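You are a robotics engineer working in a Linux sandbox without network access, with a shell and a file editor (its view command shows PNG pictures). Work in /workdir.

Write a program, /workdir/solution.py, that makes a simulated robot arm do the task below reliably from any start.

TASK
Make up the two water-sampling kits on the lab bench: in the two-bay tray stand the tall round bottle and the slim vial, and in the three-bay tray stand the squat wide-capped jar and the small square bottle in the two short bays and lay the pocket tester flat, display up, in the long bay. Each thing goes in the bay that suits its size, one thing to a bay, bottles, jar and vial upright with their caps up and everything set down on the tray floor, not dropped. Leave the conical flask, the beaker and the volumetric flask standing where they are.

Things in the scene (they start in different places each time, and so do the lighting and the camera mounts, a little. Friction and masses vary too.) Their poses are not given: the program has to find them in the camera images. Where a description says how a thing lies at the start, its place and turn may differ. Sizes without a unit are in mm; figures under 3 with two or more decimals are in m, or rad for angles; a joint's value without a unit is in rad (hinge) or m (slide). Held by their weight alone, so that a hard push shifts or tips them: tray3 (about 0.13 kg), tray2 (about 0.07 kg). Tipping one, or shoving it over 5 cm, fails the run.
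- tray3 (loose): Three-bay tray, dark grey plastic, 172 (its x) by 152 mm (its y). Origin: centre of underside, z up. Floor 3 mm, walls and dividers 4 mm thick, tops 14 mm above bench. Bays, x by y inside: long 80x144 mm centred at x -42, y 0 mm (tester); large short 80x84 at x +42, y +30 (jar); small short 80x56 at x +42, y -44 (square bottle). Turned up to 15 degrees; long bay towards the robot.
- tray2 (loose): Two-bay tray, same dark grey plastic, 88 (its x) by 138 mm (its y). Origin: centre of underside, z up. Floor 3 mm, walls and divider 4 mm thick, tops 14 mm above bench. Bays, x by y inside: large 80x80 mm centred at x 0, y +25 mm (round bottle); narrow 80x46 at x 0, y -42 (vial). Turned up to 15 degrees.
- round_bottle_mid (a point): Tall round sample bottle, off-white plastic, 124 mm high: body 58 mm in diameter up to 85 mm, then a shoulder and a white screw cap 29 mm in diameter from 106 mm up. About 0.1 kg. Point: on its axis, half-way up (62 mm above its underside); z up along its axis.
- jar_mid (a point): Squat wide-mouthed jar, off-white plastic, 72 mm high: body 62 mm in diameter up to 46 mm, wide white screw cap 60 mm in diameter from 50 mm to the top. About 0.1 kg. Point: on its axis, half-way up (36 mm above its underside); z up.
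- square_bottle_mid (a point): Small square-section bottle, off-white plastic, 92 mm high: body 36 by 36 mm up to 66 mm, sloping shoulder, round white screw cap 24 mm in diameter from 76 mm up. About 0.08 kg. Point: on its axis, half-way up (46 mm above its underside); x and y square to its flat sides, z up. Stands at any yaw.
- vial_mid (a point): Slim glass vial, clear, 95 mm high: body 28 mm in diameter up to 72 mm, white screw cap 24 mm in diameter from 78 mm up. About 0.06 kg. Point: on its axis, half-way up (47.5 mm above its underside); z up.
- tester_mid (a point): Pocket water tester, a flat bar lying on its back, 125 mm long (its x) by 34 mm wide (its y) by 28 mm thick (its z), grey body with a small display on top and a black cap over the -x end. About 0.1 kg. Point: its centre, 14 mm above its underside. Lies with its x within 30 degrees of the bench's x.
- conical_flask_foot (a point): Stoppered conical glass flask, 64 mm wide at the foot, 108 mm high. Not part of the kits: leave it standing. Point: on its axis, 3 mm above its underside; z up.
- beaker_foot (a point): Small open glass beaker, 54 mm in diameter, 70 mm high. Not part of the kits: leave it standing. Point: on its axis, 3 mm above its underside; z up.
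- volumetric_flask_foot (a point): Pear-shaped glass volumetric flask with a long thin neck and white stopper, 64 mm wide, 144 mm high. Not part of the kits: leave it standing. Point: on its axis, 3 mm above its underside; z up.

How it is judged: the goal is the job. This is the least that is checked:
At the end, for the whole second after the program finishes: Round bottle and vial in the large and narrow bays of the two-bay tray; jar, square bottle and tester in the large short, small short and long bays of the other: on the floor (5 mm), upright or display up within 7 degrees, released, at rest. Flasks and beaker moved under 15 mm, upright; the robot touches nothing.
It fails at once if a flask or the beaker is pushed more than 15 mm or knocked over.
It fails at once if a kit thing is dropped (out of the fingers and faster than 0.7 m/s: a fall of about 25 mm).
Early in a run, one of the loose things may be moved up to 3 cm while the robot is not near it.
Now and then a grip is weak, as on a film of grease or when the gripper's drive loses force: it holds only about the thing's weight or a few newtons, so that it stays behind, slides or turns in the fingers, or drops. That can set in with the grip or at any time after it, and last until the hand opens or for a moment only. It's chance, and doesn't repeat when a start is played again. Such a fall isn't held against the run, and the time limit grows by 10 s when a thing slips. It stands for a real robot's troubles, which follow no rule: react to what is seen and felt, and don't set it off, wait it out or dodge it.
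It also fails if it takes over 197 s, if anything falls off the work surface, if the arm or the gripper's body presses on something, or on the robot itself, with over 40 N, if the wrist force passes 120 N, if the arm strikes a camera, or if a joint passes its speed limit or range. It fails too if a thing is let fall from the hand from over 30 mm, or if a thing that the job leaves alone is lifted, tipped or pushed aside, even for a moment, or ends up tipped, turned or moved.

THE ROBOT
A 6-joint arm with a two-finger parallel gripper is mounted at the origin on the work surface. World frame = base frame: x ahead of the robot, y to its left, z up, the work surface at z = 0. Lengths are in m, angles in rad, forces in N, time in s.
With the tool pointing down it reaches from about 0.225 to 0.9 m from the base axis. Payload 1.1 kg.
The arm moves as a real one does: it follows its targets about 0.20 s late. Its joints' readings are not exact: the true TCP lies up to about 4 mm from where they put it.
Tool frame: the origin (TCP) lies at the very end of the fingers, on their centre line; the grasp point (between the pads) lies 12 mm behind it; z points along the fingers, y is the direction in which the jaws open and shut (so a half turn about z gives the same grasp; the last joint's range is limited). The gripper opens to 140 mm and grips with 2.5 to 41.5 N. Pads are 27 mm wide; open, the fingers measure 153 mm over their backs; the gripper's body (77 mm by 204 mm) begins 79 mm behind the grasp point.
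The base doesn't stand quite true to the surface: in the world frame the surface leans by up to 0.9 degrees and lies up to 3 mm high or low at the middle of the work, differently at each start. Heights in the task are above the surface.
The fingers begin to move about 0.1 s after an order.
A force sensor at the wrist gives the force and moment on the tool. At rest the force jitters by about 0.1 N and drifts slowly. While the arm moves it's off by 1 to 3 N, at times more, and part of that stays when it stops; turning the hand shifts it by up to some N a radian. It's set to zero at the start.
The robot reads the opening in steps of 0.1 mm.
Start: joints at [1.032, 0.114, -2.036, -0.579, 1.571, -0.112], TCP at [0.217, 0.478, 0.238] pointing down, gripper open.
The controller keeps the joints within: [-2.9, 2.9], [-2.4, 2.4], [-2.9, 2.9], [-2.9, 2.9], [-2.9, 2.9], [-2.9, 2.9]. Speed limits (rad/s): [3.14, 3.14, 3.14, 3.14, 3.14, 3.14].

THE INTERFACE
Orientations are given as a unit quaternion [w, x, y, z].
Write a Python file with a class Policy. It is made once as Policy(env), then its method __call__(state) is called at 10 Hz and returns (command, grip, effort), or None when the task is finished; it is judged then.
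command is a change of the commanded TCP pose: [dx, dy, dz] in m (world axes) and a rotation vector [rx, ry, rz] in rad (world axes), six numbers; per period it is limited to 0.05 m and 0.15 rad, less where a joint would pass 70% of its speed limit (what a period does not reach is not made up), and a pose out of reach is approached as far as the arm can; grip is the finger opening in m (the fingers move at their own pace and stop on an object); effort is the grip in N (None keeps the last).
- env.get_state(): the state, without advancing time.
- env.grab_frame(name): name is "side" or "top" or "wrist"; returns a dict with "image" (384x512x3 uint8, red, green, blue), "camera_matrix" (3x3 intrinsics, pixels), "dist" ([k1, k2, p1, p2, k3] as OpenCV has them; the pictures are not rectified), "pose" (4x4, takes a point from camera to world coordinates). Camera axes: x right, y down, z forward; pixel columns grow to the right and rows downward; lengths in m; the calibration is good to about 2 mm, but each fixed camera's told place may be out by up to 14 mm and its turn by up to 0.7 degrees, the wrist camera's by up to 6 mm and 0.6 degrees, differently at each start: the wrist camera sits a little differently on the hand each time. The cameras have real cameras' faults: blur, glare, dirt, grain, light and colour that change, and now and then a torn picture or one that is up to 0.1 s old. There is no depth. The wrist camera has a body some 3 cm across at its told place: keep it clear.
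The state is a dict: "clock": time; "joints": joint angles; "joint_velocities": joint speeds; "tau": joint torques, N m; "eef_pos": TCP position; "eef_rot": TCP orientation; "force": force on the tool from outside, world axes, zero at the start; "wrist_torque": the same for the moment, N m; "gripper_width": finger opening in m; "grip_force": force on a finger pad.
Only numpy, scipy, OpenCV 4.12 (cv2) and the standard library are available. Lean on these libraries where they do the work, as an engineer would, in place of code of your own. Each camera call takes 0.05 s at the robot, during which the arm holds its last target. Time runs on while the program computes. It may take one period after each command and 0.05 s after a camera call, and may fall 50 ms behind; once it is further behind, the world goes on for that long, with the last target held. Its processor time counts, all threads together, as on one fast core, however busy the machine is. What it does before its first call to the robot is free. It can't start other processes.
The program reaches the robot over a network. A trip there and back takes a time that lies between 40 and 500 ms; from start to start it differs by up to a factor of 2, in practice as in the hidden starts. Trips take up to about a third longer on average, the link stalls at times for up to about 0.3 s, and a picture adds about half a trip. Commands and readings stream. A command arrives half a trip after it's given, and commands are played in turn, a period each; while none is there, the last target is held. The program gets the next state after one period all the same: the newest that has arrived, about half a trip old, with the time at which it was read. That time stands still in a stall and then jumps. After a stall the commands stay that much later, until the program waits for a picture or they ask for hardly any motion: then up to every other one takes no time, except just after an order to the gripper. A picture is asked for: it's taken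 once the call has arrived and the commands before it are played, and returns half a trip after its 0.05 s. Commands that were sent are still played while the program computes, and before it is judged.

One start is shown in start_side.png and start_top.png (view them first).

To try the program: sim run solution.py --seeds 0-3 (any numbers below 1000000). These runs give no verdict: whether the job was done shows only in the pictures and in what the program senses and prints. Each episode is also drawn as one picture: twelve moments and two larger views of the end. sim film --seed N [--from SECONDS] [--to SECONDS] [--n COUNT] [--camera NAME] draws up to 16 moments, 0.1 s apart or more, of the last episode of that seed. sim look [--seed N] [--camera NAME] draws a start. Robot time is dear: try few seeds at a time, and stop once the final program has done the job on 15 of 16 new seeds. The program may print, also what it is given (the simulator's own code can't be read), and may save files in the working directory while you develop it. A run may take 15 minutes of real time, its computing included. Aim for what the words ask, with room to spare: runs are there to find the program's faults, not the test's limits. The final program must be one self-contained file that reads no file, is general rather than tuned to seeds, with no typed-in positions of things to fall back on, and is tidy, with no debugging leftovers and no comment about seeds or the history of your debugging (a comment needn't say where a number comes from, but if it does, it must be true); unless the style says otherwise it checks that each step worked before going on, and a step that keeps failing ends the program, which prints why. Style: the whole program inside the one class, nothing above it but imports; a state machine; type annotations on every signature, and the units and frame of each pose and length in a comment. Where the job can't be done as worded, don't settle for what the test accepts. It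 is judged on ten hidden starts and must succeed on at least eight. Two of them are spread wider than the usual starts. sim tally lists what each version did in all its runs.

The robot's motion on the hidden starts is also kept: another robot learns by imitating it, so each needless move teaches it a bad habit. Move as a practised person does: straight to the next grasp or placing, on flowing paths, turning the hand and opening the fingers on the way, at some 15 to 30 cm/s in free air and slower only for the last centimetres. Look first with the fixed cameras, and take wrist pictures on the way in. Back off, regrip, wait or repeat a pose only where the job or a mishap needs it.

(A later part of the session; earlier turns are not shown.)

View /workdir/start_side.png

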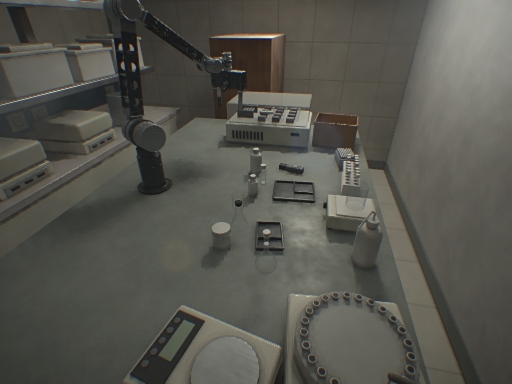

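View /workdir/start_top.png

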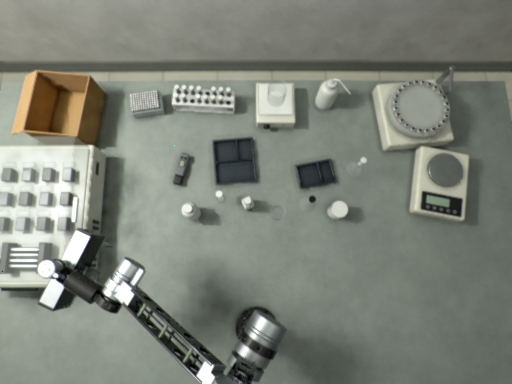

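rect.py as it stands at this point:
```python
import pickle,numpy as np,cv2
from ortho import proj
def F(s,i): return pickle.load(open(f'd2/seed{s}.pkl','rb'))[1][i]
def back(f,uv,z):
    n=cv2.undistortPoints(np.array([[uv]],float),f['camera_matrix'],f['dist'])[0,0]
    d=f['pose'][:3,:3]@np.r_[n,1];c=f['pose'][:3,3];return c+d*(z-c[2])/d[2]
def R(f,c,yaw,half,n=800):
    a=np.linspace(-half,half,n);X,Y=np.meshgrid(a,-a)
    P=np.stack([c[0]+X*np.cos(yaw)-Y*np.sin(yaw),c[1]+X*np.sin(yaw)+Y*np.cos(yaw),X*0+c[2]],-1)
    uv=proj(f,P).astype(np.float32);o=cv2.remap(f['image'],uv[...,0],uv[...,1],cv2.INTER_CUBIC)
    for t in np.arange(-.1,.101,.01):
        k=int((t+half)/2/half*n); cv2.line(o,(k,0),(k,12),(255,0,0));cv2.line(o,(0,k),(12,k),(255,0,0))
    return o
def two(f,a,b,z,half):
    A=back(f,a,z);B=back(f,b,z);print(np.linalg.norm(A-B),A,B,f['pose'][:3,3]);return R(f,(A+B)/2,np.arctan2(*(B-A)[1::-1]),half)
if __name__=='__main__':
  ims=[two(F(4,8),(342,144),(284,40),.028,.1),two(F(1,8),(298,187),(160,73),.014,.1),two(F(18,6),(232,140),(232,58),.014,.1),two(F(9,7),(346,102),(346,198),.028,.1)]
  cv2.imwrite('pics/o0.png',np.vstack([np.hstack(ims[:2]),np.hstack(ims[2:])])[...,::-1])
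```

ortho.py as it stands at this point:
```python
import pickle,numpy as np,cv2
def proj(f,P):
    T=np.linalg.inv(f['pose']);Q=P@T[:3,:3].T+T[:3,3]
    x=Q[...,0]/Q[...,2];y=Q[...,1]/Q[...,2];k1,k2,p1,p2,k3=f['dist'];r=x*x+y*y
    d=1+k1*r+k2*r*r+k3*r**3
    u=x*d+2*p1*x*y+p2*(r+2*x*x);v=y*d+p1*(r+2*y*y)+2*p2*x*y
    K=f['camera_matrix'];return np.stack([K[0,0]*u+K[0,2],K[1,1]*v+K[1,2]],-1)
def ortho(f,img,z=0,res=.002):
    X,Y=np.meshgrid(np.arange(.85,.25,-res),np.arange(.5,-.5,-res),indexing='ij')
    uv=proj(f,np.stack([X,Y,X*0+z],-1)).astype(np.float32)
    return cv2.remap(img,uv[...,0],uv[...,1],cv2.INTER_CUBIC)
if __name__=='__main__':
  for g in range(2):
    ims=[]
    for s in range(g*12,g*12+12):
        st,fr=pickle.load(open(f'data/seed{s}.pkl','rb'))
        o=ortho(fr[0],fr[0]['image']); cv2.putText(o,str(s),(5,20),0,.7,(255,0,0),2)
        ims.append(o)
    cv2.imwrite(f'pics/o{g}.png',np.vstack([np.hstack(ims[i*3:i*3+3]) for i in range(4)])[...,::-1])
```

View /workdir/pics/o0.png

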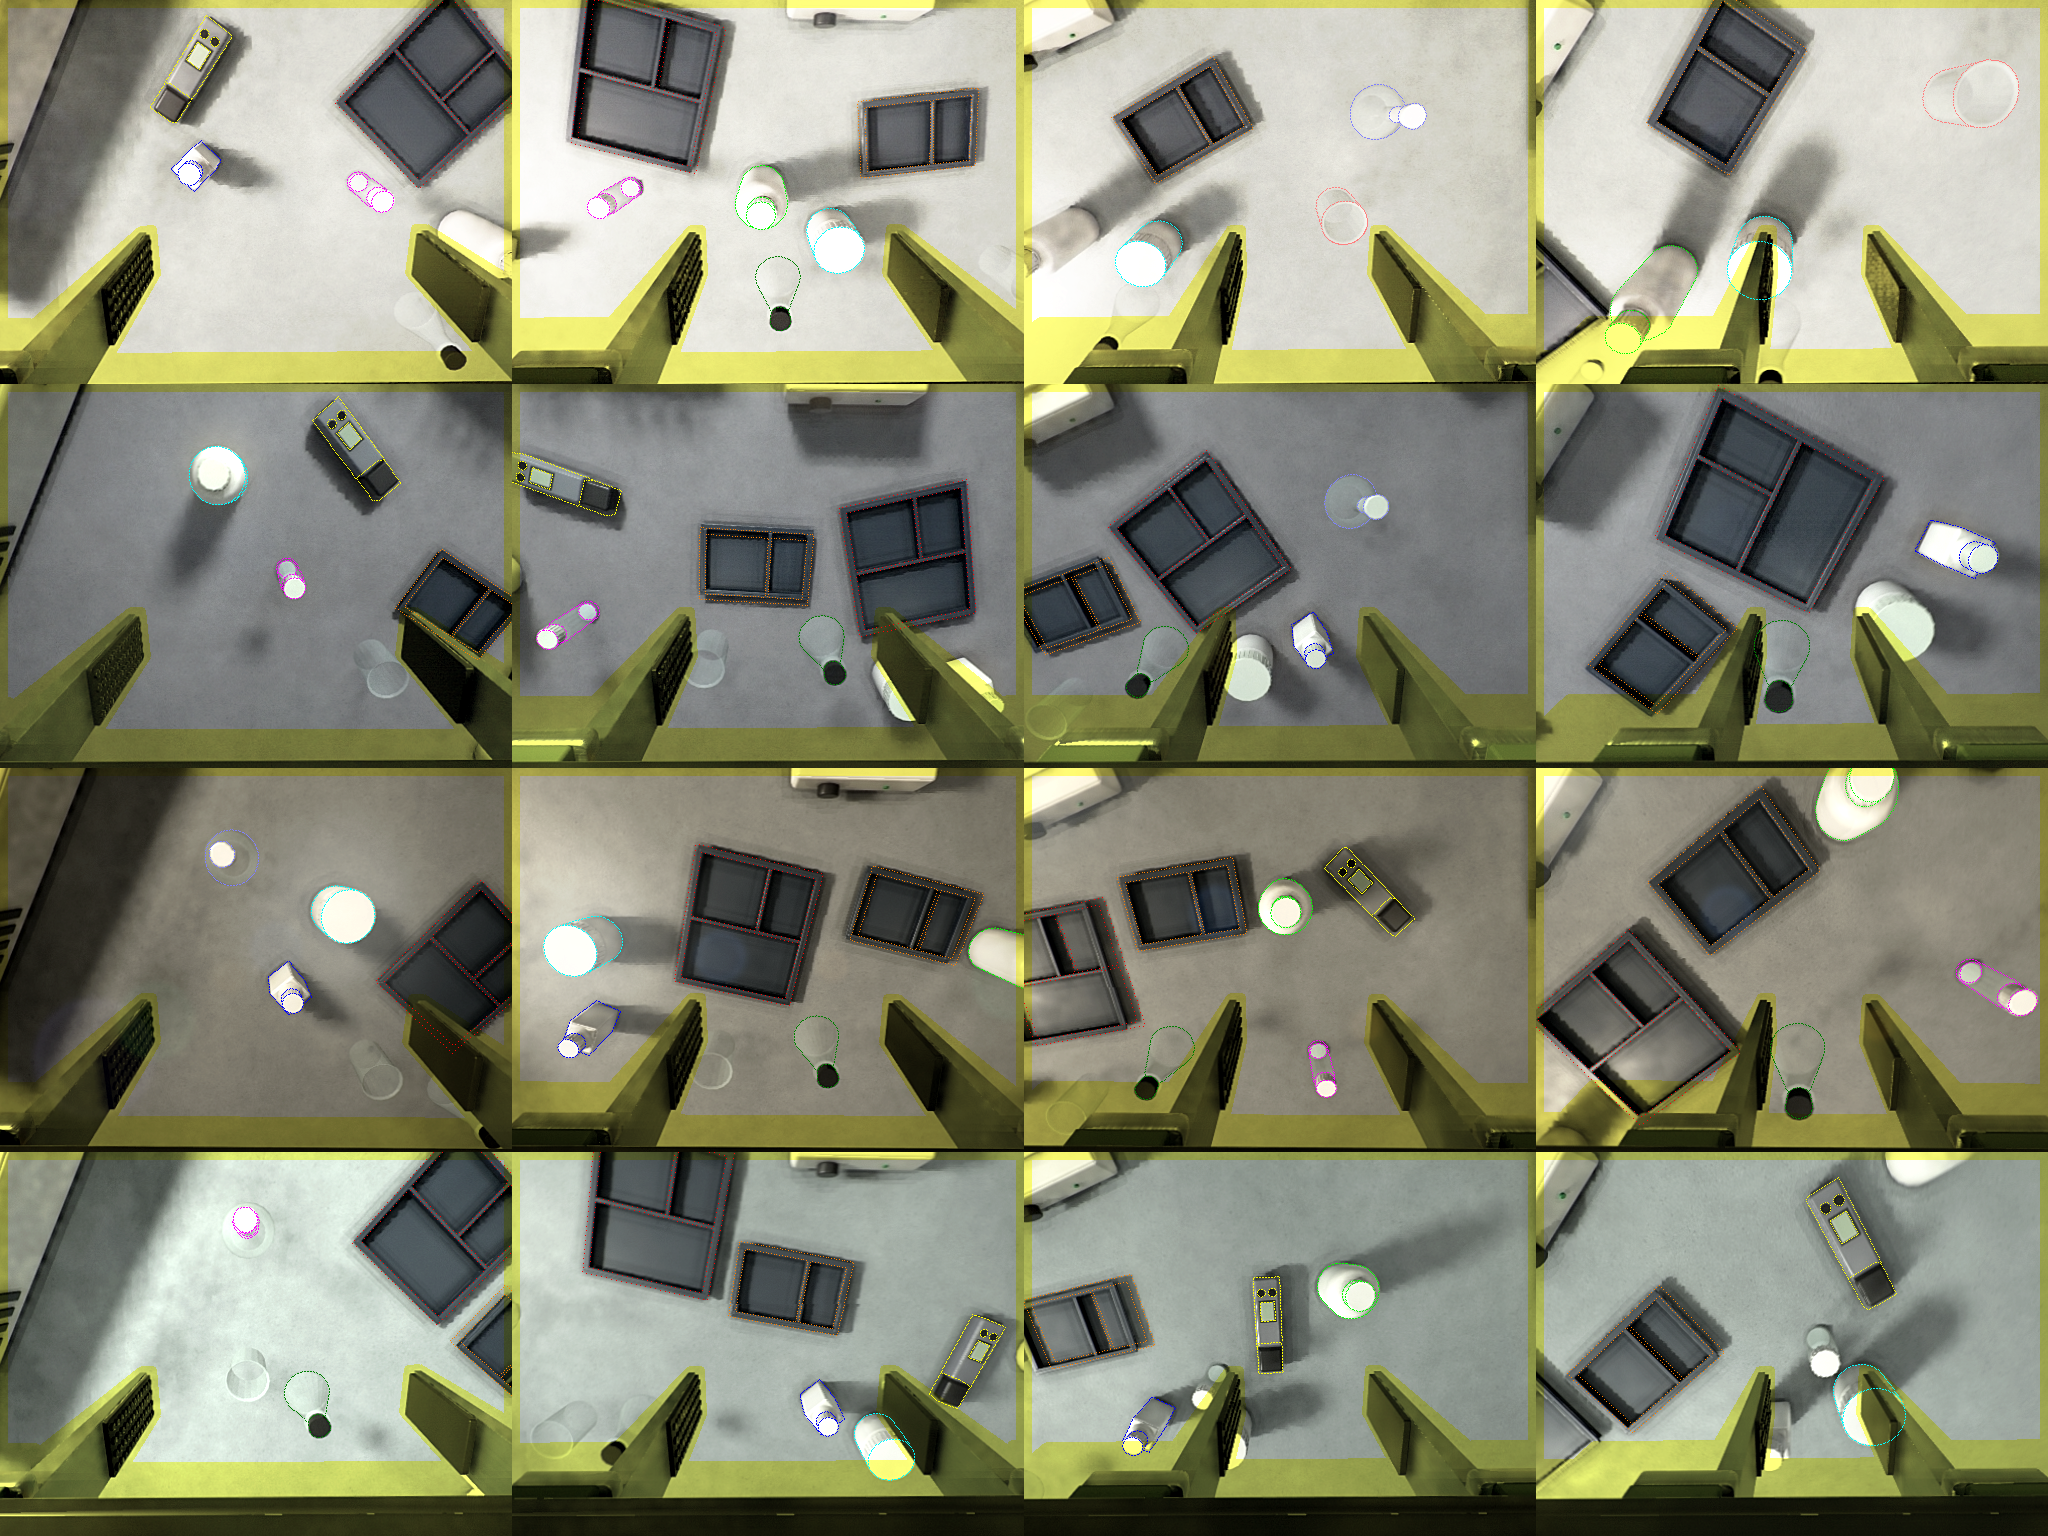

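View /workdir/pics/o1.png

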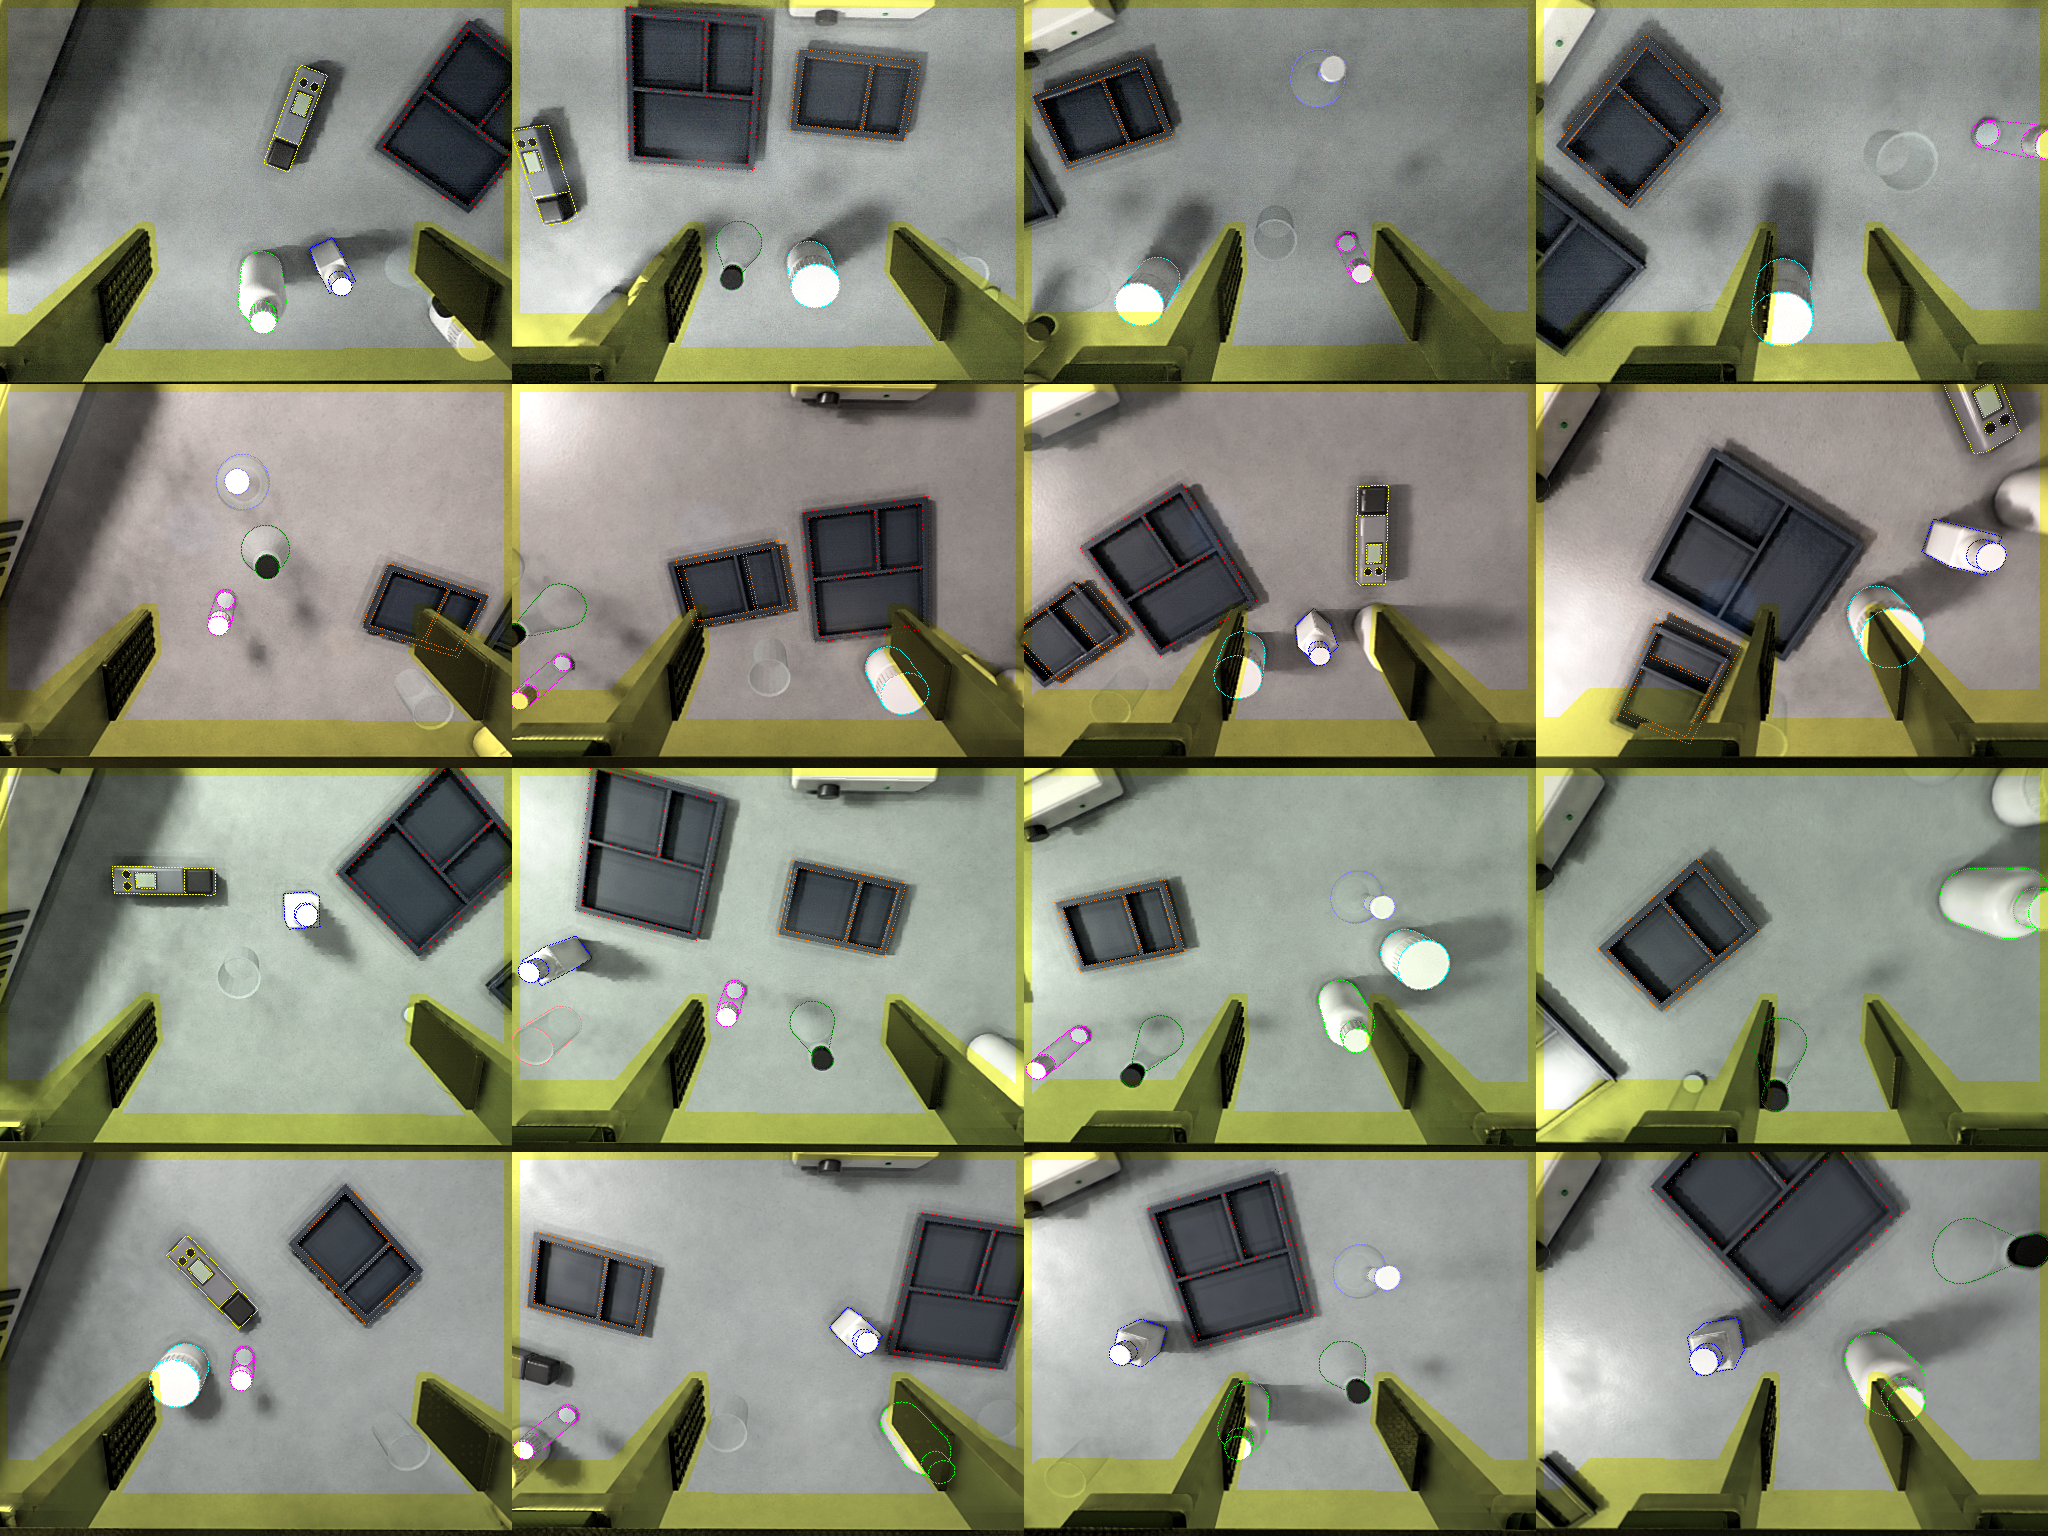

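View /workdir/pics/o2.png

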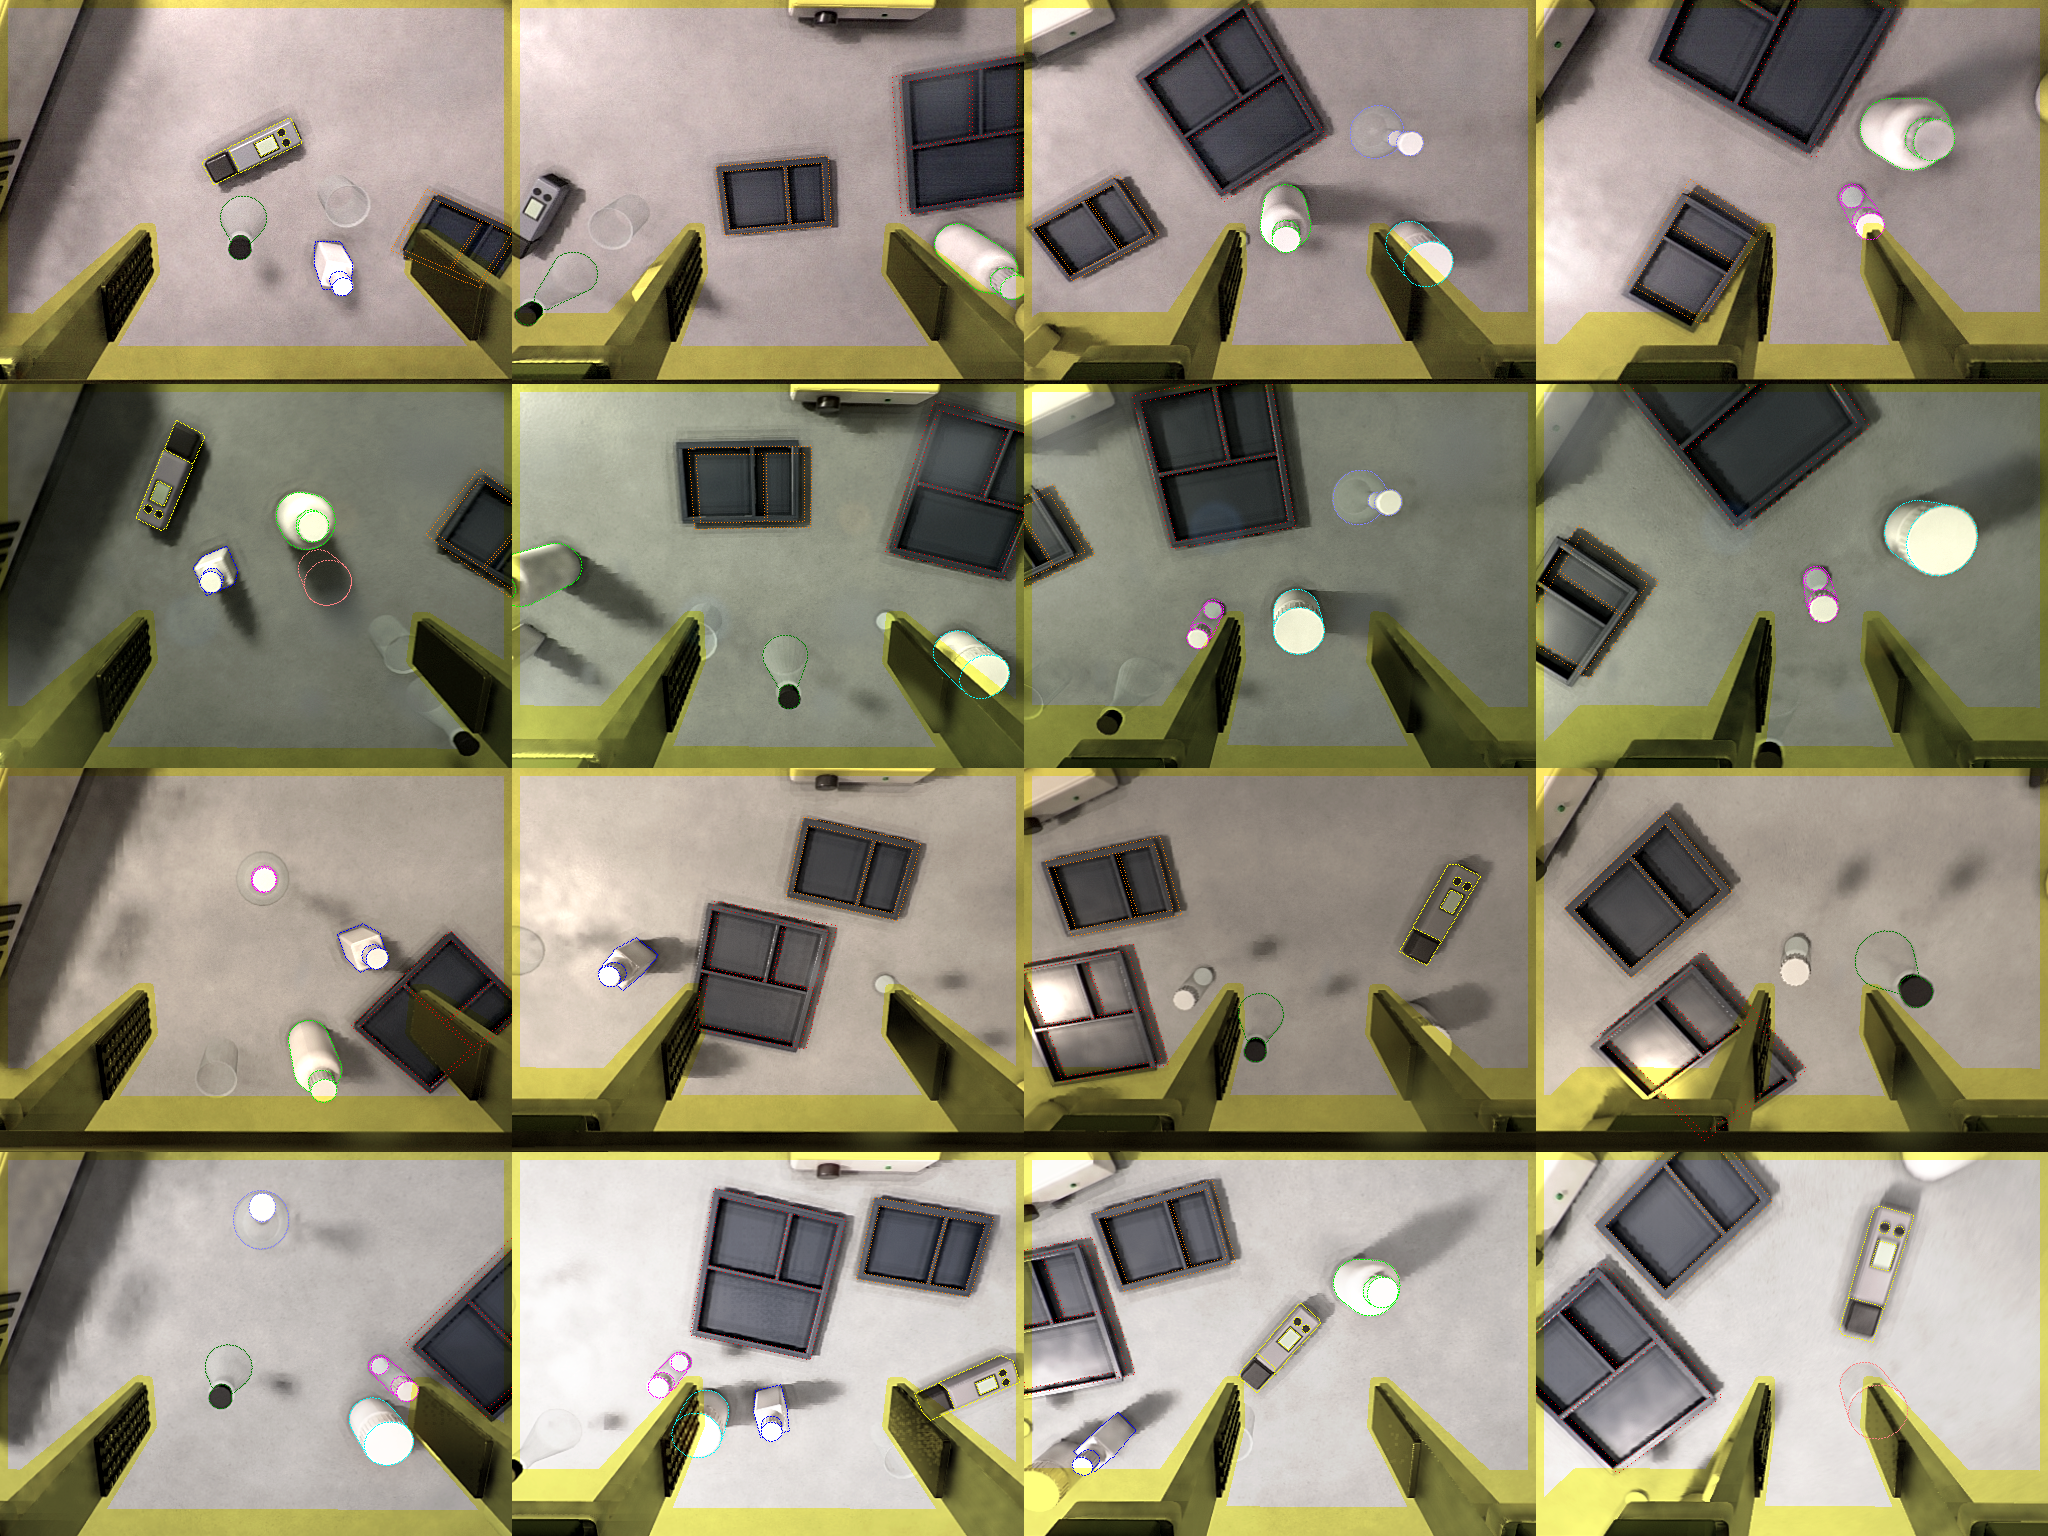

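```bash
cd /workdir; python3 - <<'E'
from rect import *
from ortho import proj
np.set_printoptions(precision=0,suppress=True,linewidth=220)
ims=[]
for s,i,uv in [(6,8,(371,161)),(11,5,(238,208)),(14,5,(347,205)),(4,5,(248,230)),(0,7,(320,222)),(2,6,(200,301)),(1,5,(387,293)),(13,7,(0,0))][:7]:
    f=F(s,i);c=back(f,uv,.07);ims.append(R(f,c,0,.05,480))
    g=f['image'].mean(2).astype(np.float32);a=np.linspace(0,6.28,90)[:,None];r=np.arange(20,33,.5)*1e-3;best=None
    for dx in np.arange(-3,3.1,.5)*1e-3:
      for dy in np.arange(-3,3.1,.5)*1e-3:
        u=proj(f,np.stack([c[0]+dx+r*np.cos(a),c[1]+dy+r*np.sin(a),0*a*r+.07],-1)).astype(np.float32);pr=cv2.remap(g,u,None,cv2.INTER_CUBIC).mean(0)
        if best is None or np.ptp(pr)>np.ptp(best): best=pr
    print(best-best[-1],best[-1])
print(r*1e4)
ims.append(ims[0]*0)
cv2.imwrite('pics/o0.png',np.vstack([np.hstack(ims[:4]),np.hstack(ims[4:])])[...,::-1])
E
```

View /workdir/pics/o0.png

```text
[-0.  0. -0. -1. -0.  0.  1.  2.  5.  9. 14. 18. 18. 14.  9.  3. -0. -1. -0. -0.  0.  1.  1.  0. -0.  0.] 166.00928
[-1. -1. -2. -3. -5. -6. -2.  4. 10. 14. 14. 12.  9.  5.  2. -1. -2. -1. -1. -1. -1. -0. -0.  0.  0.  0.] 169.07819
[ 0. -0. -1. -2. -3. -4. -2.  2.  6. 10. 13. 14. 12.  8.  4.  0. -1. -1. -1. -0.  0.  0.  0.  0.  0.  0.] 138.31737
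[-1. -1. -1. -2. -2. -3. -1.  3. 10. 16. 18. 18. 16. 11.  6.  2. -0. -1. -1. -1. -0. -0. -0. -0. -0.  0.] 156.33064
[ 1.  1.  1.  1.  1.  1.  2.  4.  8. 12. 16. 17. 14.  8.  2. -1. -1. -1. -0.  0.  0.  1.  1.  0.  0.  0.] 223.22568
[23. 22. 22. 23. 26. 29. 33. 36. 37. 36. 31. 25. 19. 15. 11.  9.  7.  5.  3.  3.  4.  4.  3.  2.  1.  0.] 140.3007
[16. 15. 15. 15. 16. 16. 17. 20. 24. 28. 31. 32. 29. 25. 19. 15. 12. 11. 10.  8.  6.  4.  3.  1.  0.  0.] 99.87591
[200. 205. 210. 215. 220. 225. 230. 235. 240. 245. 250. 255. 260. 265. 270. 275. 280. 285. 290. 295. 300. 305. 310. 315. 320. 325.]
```

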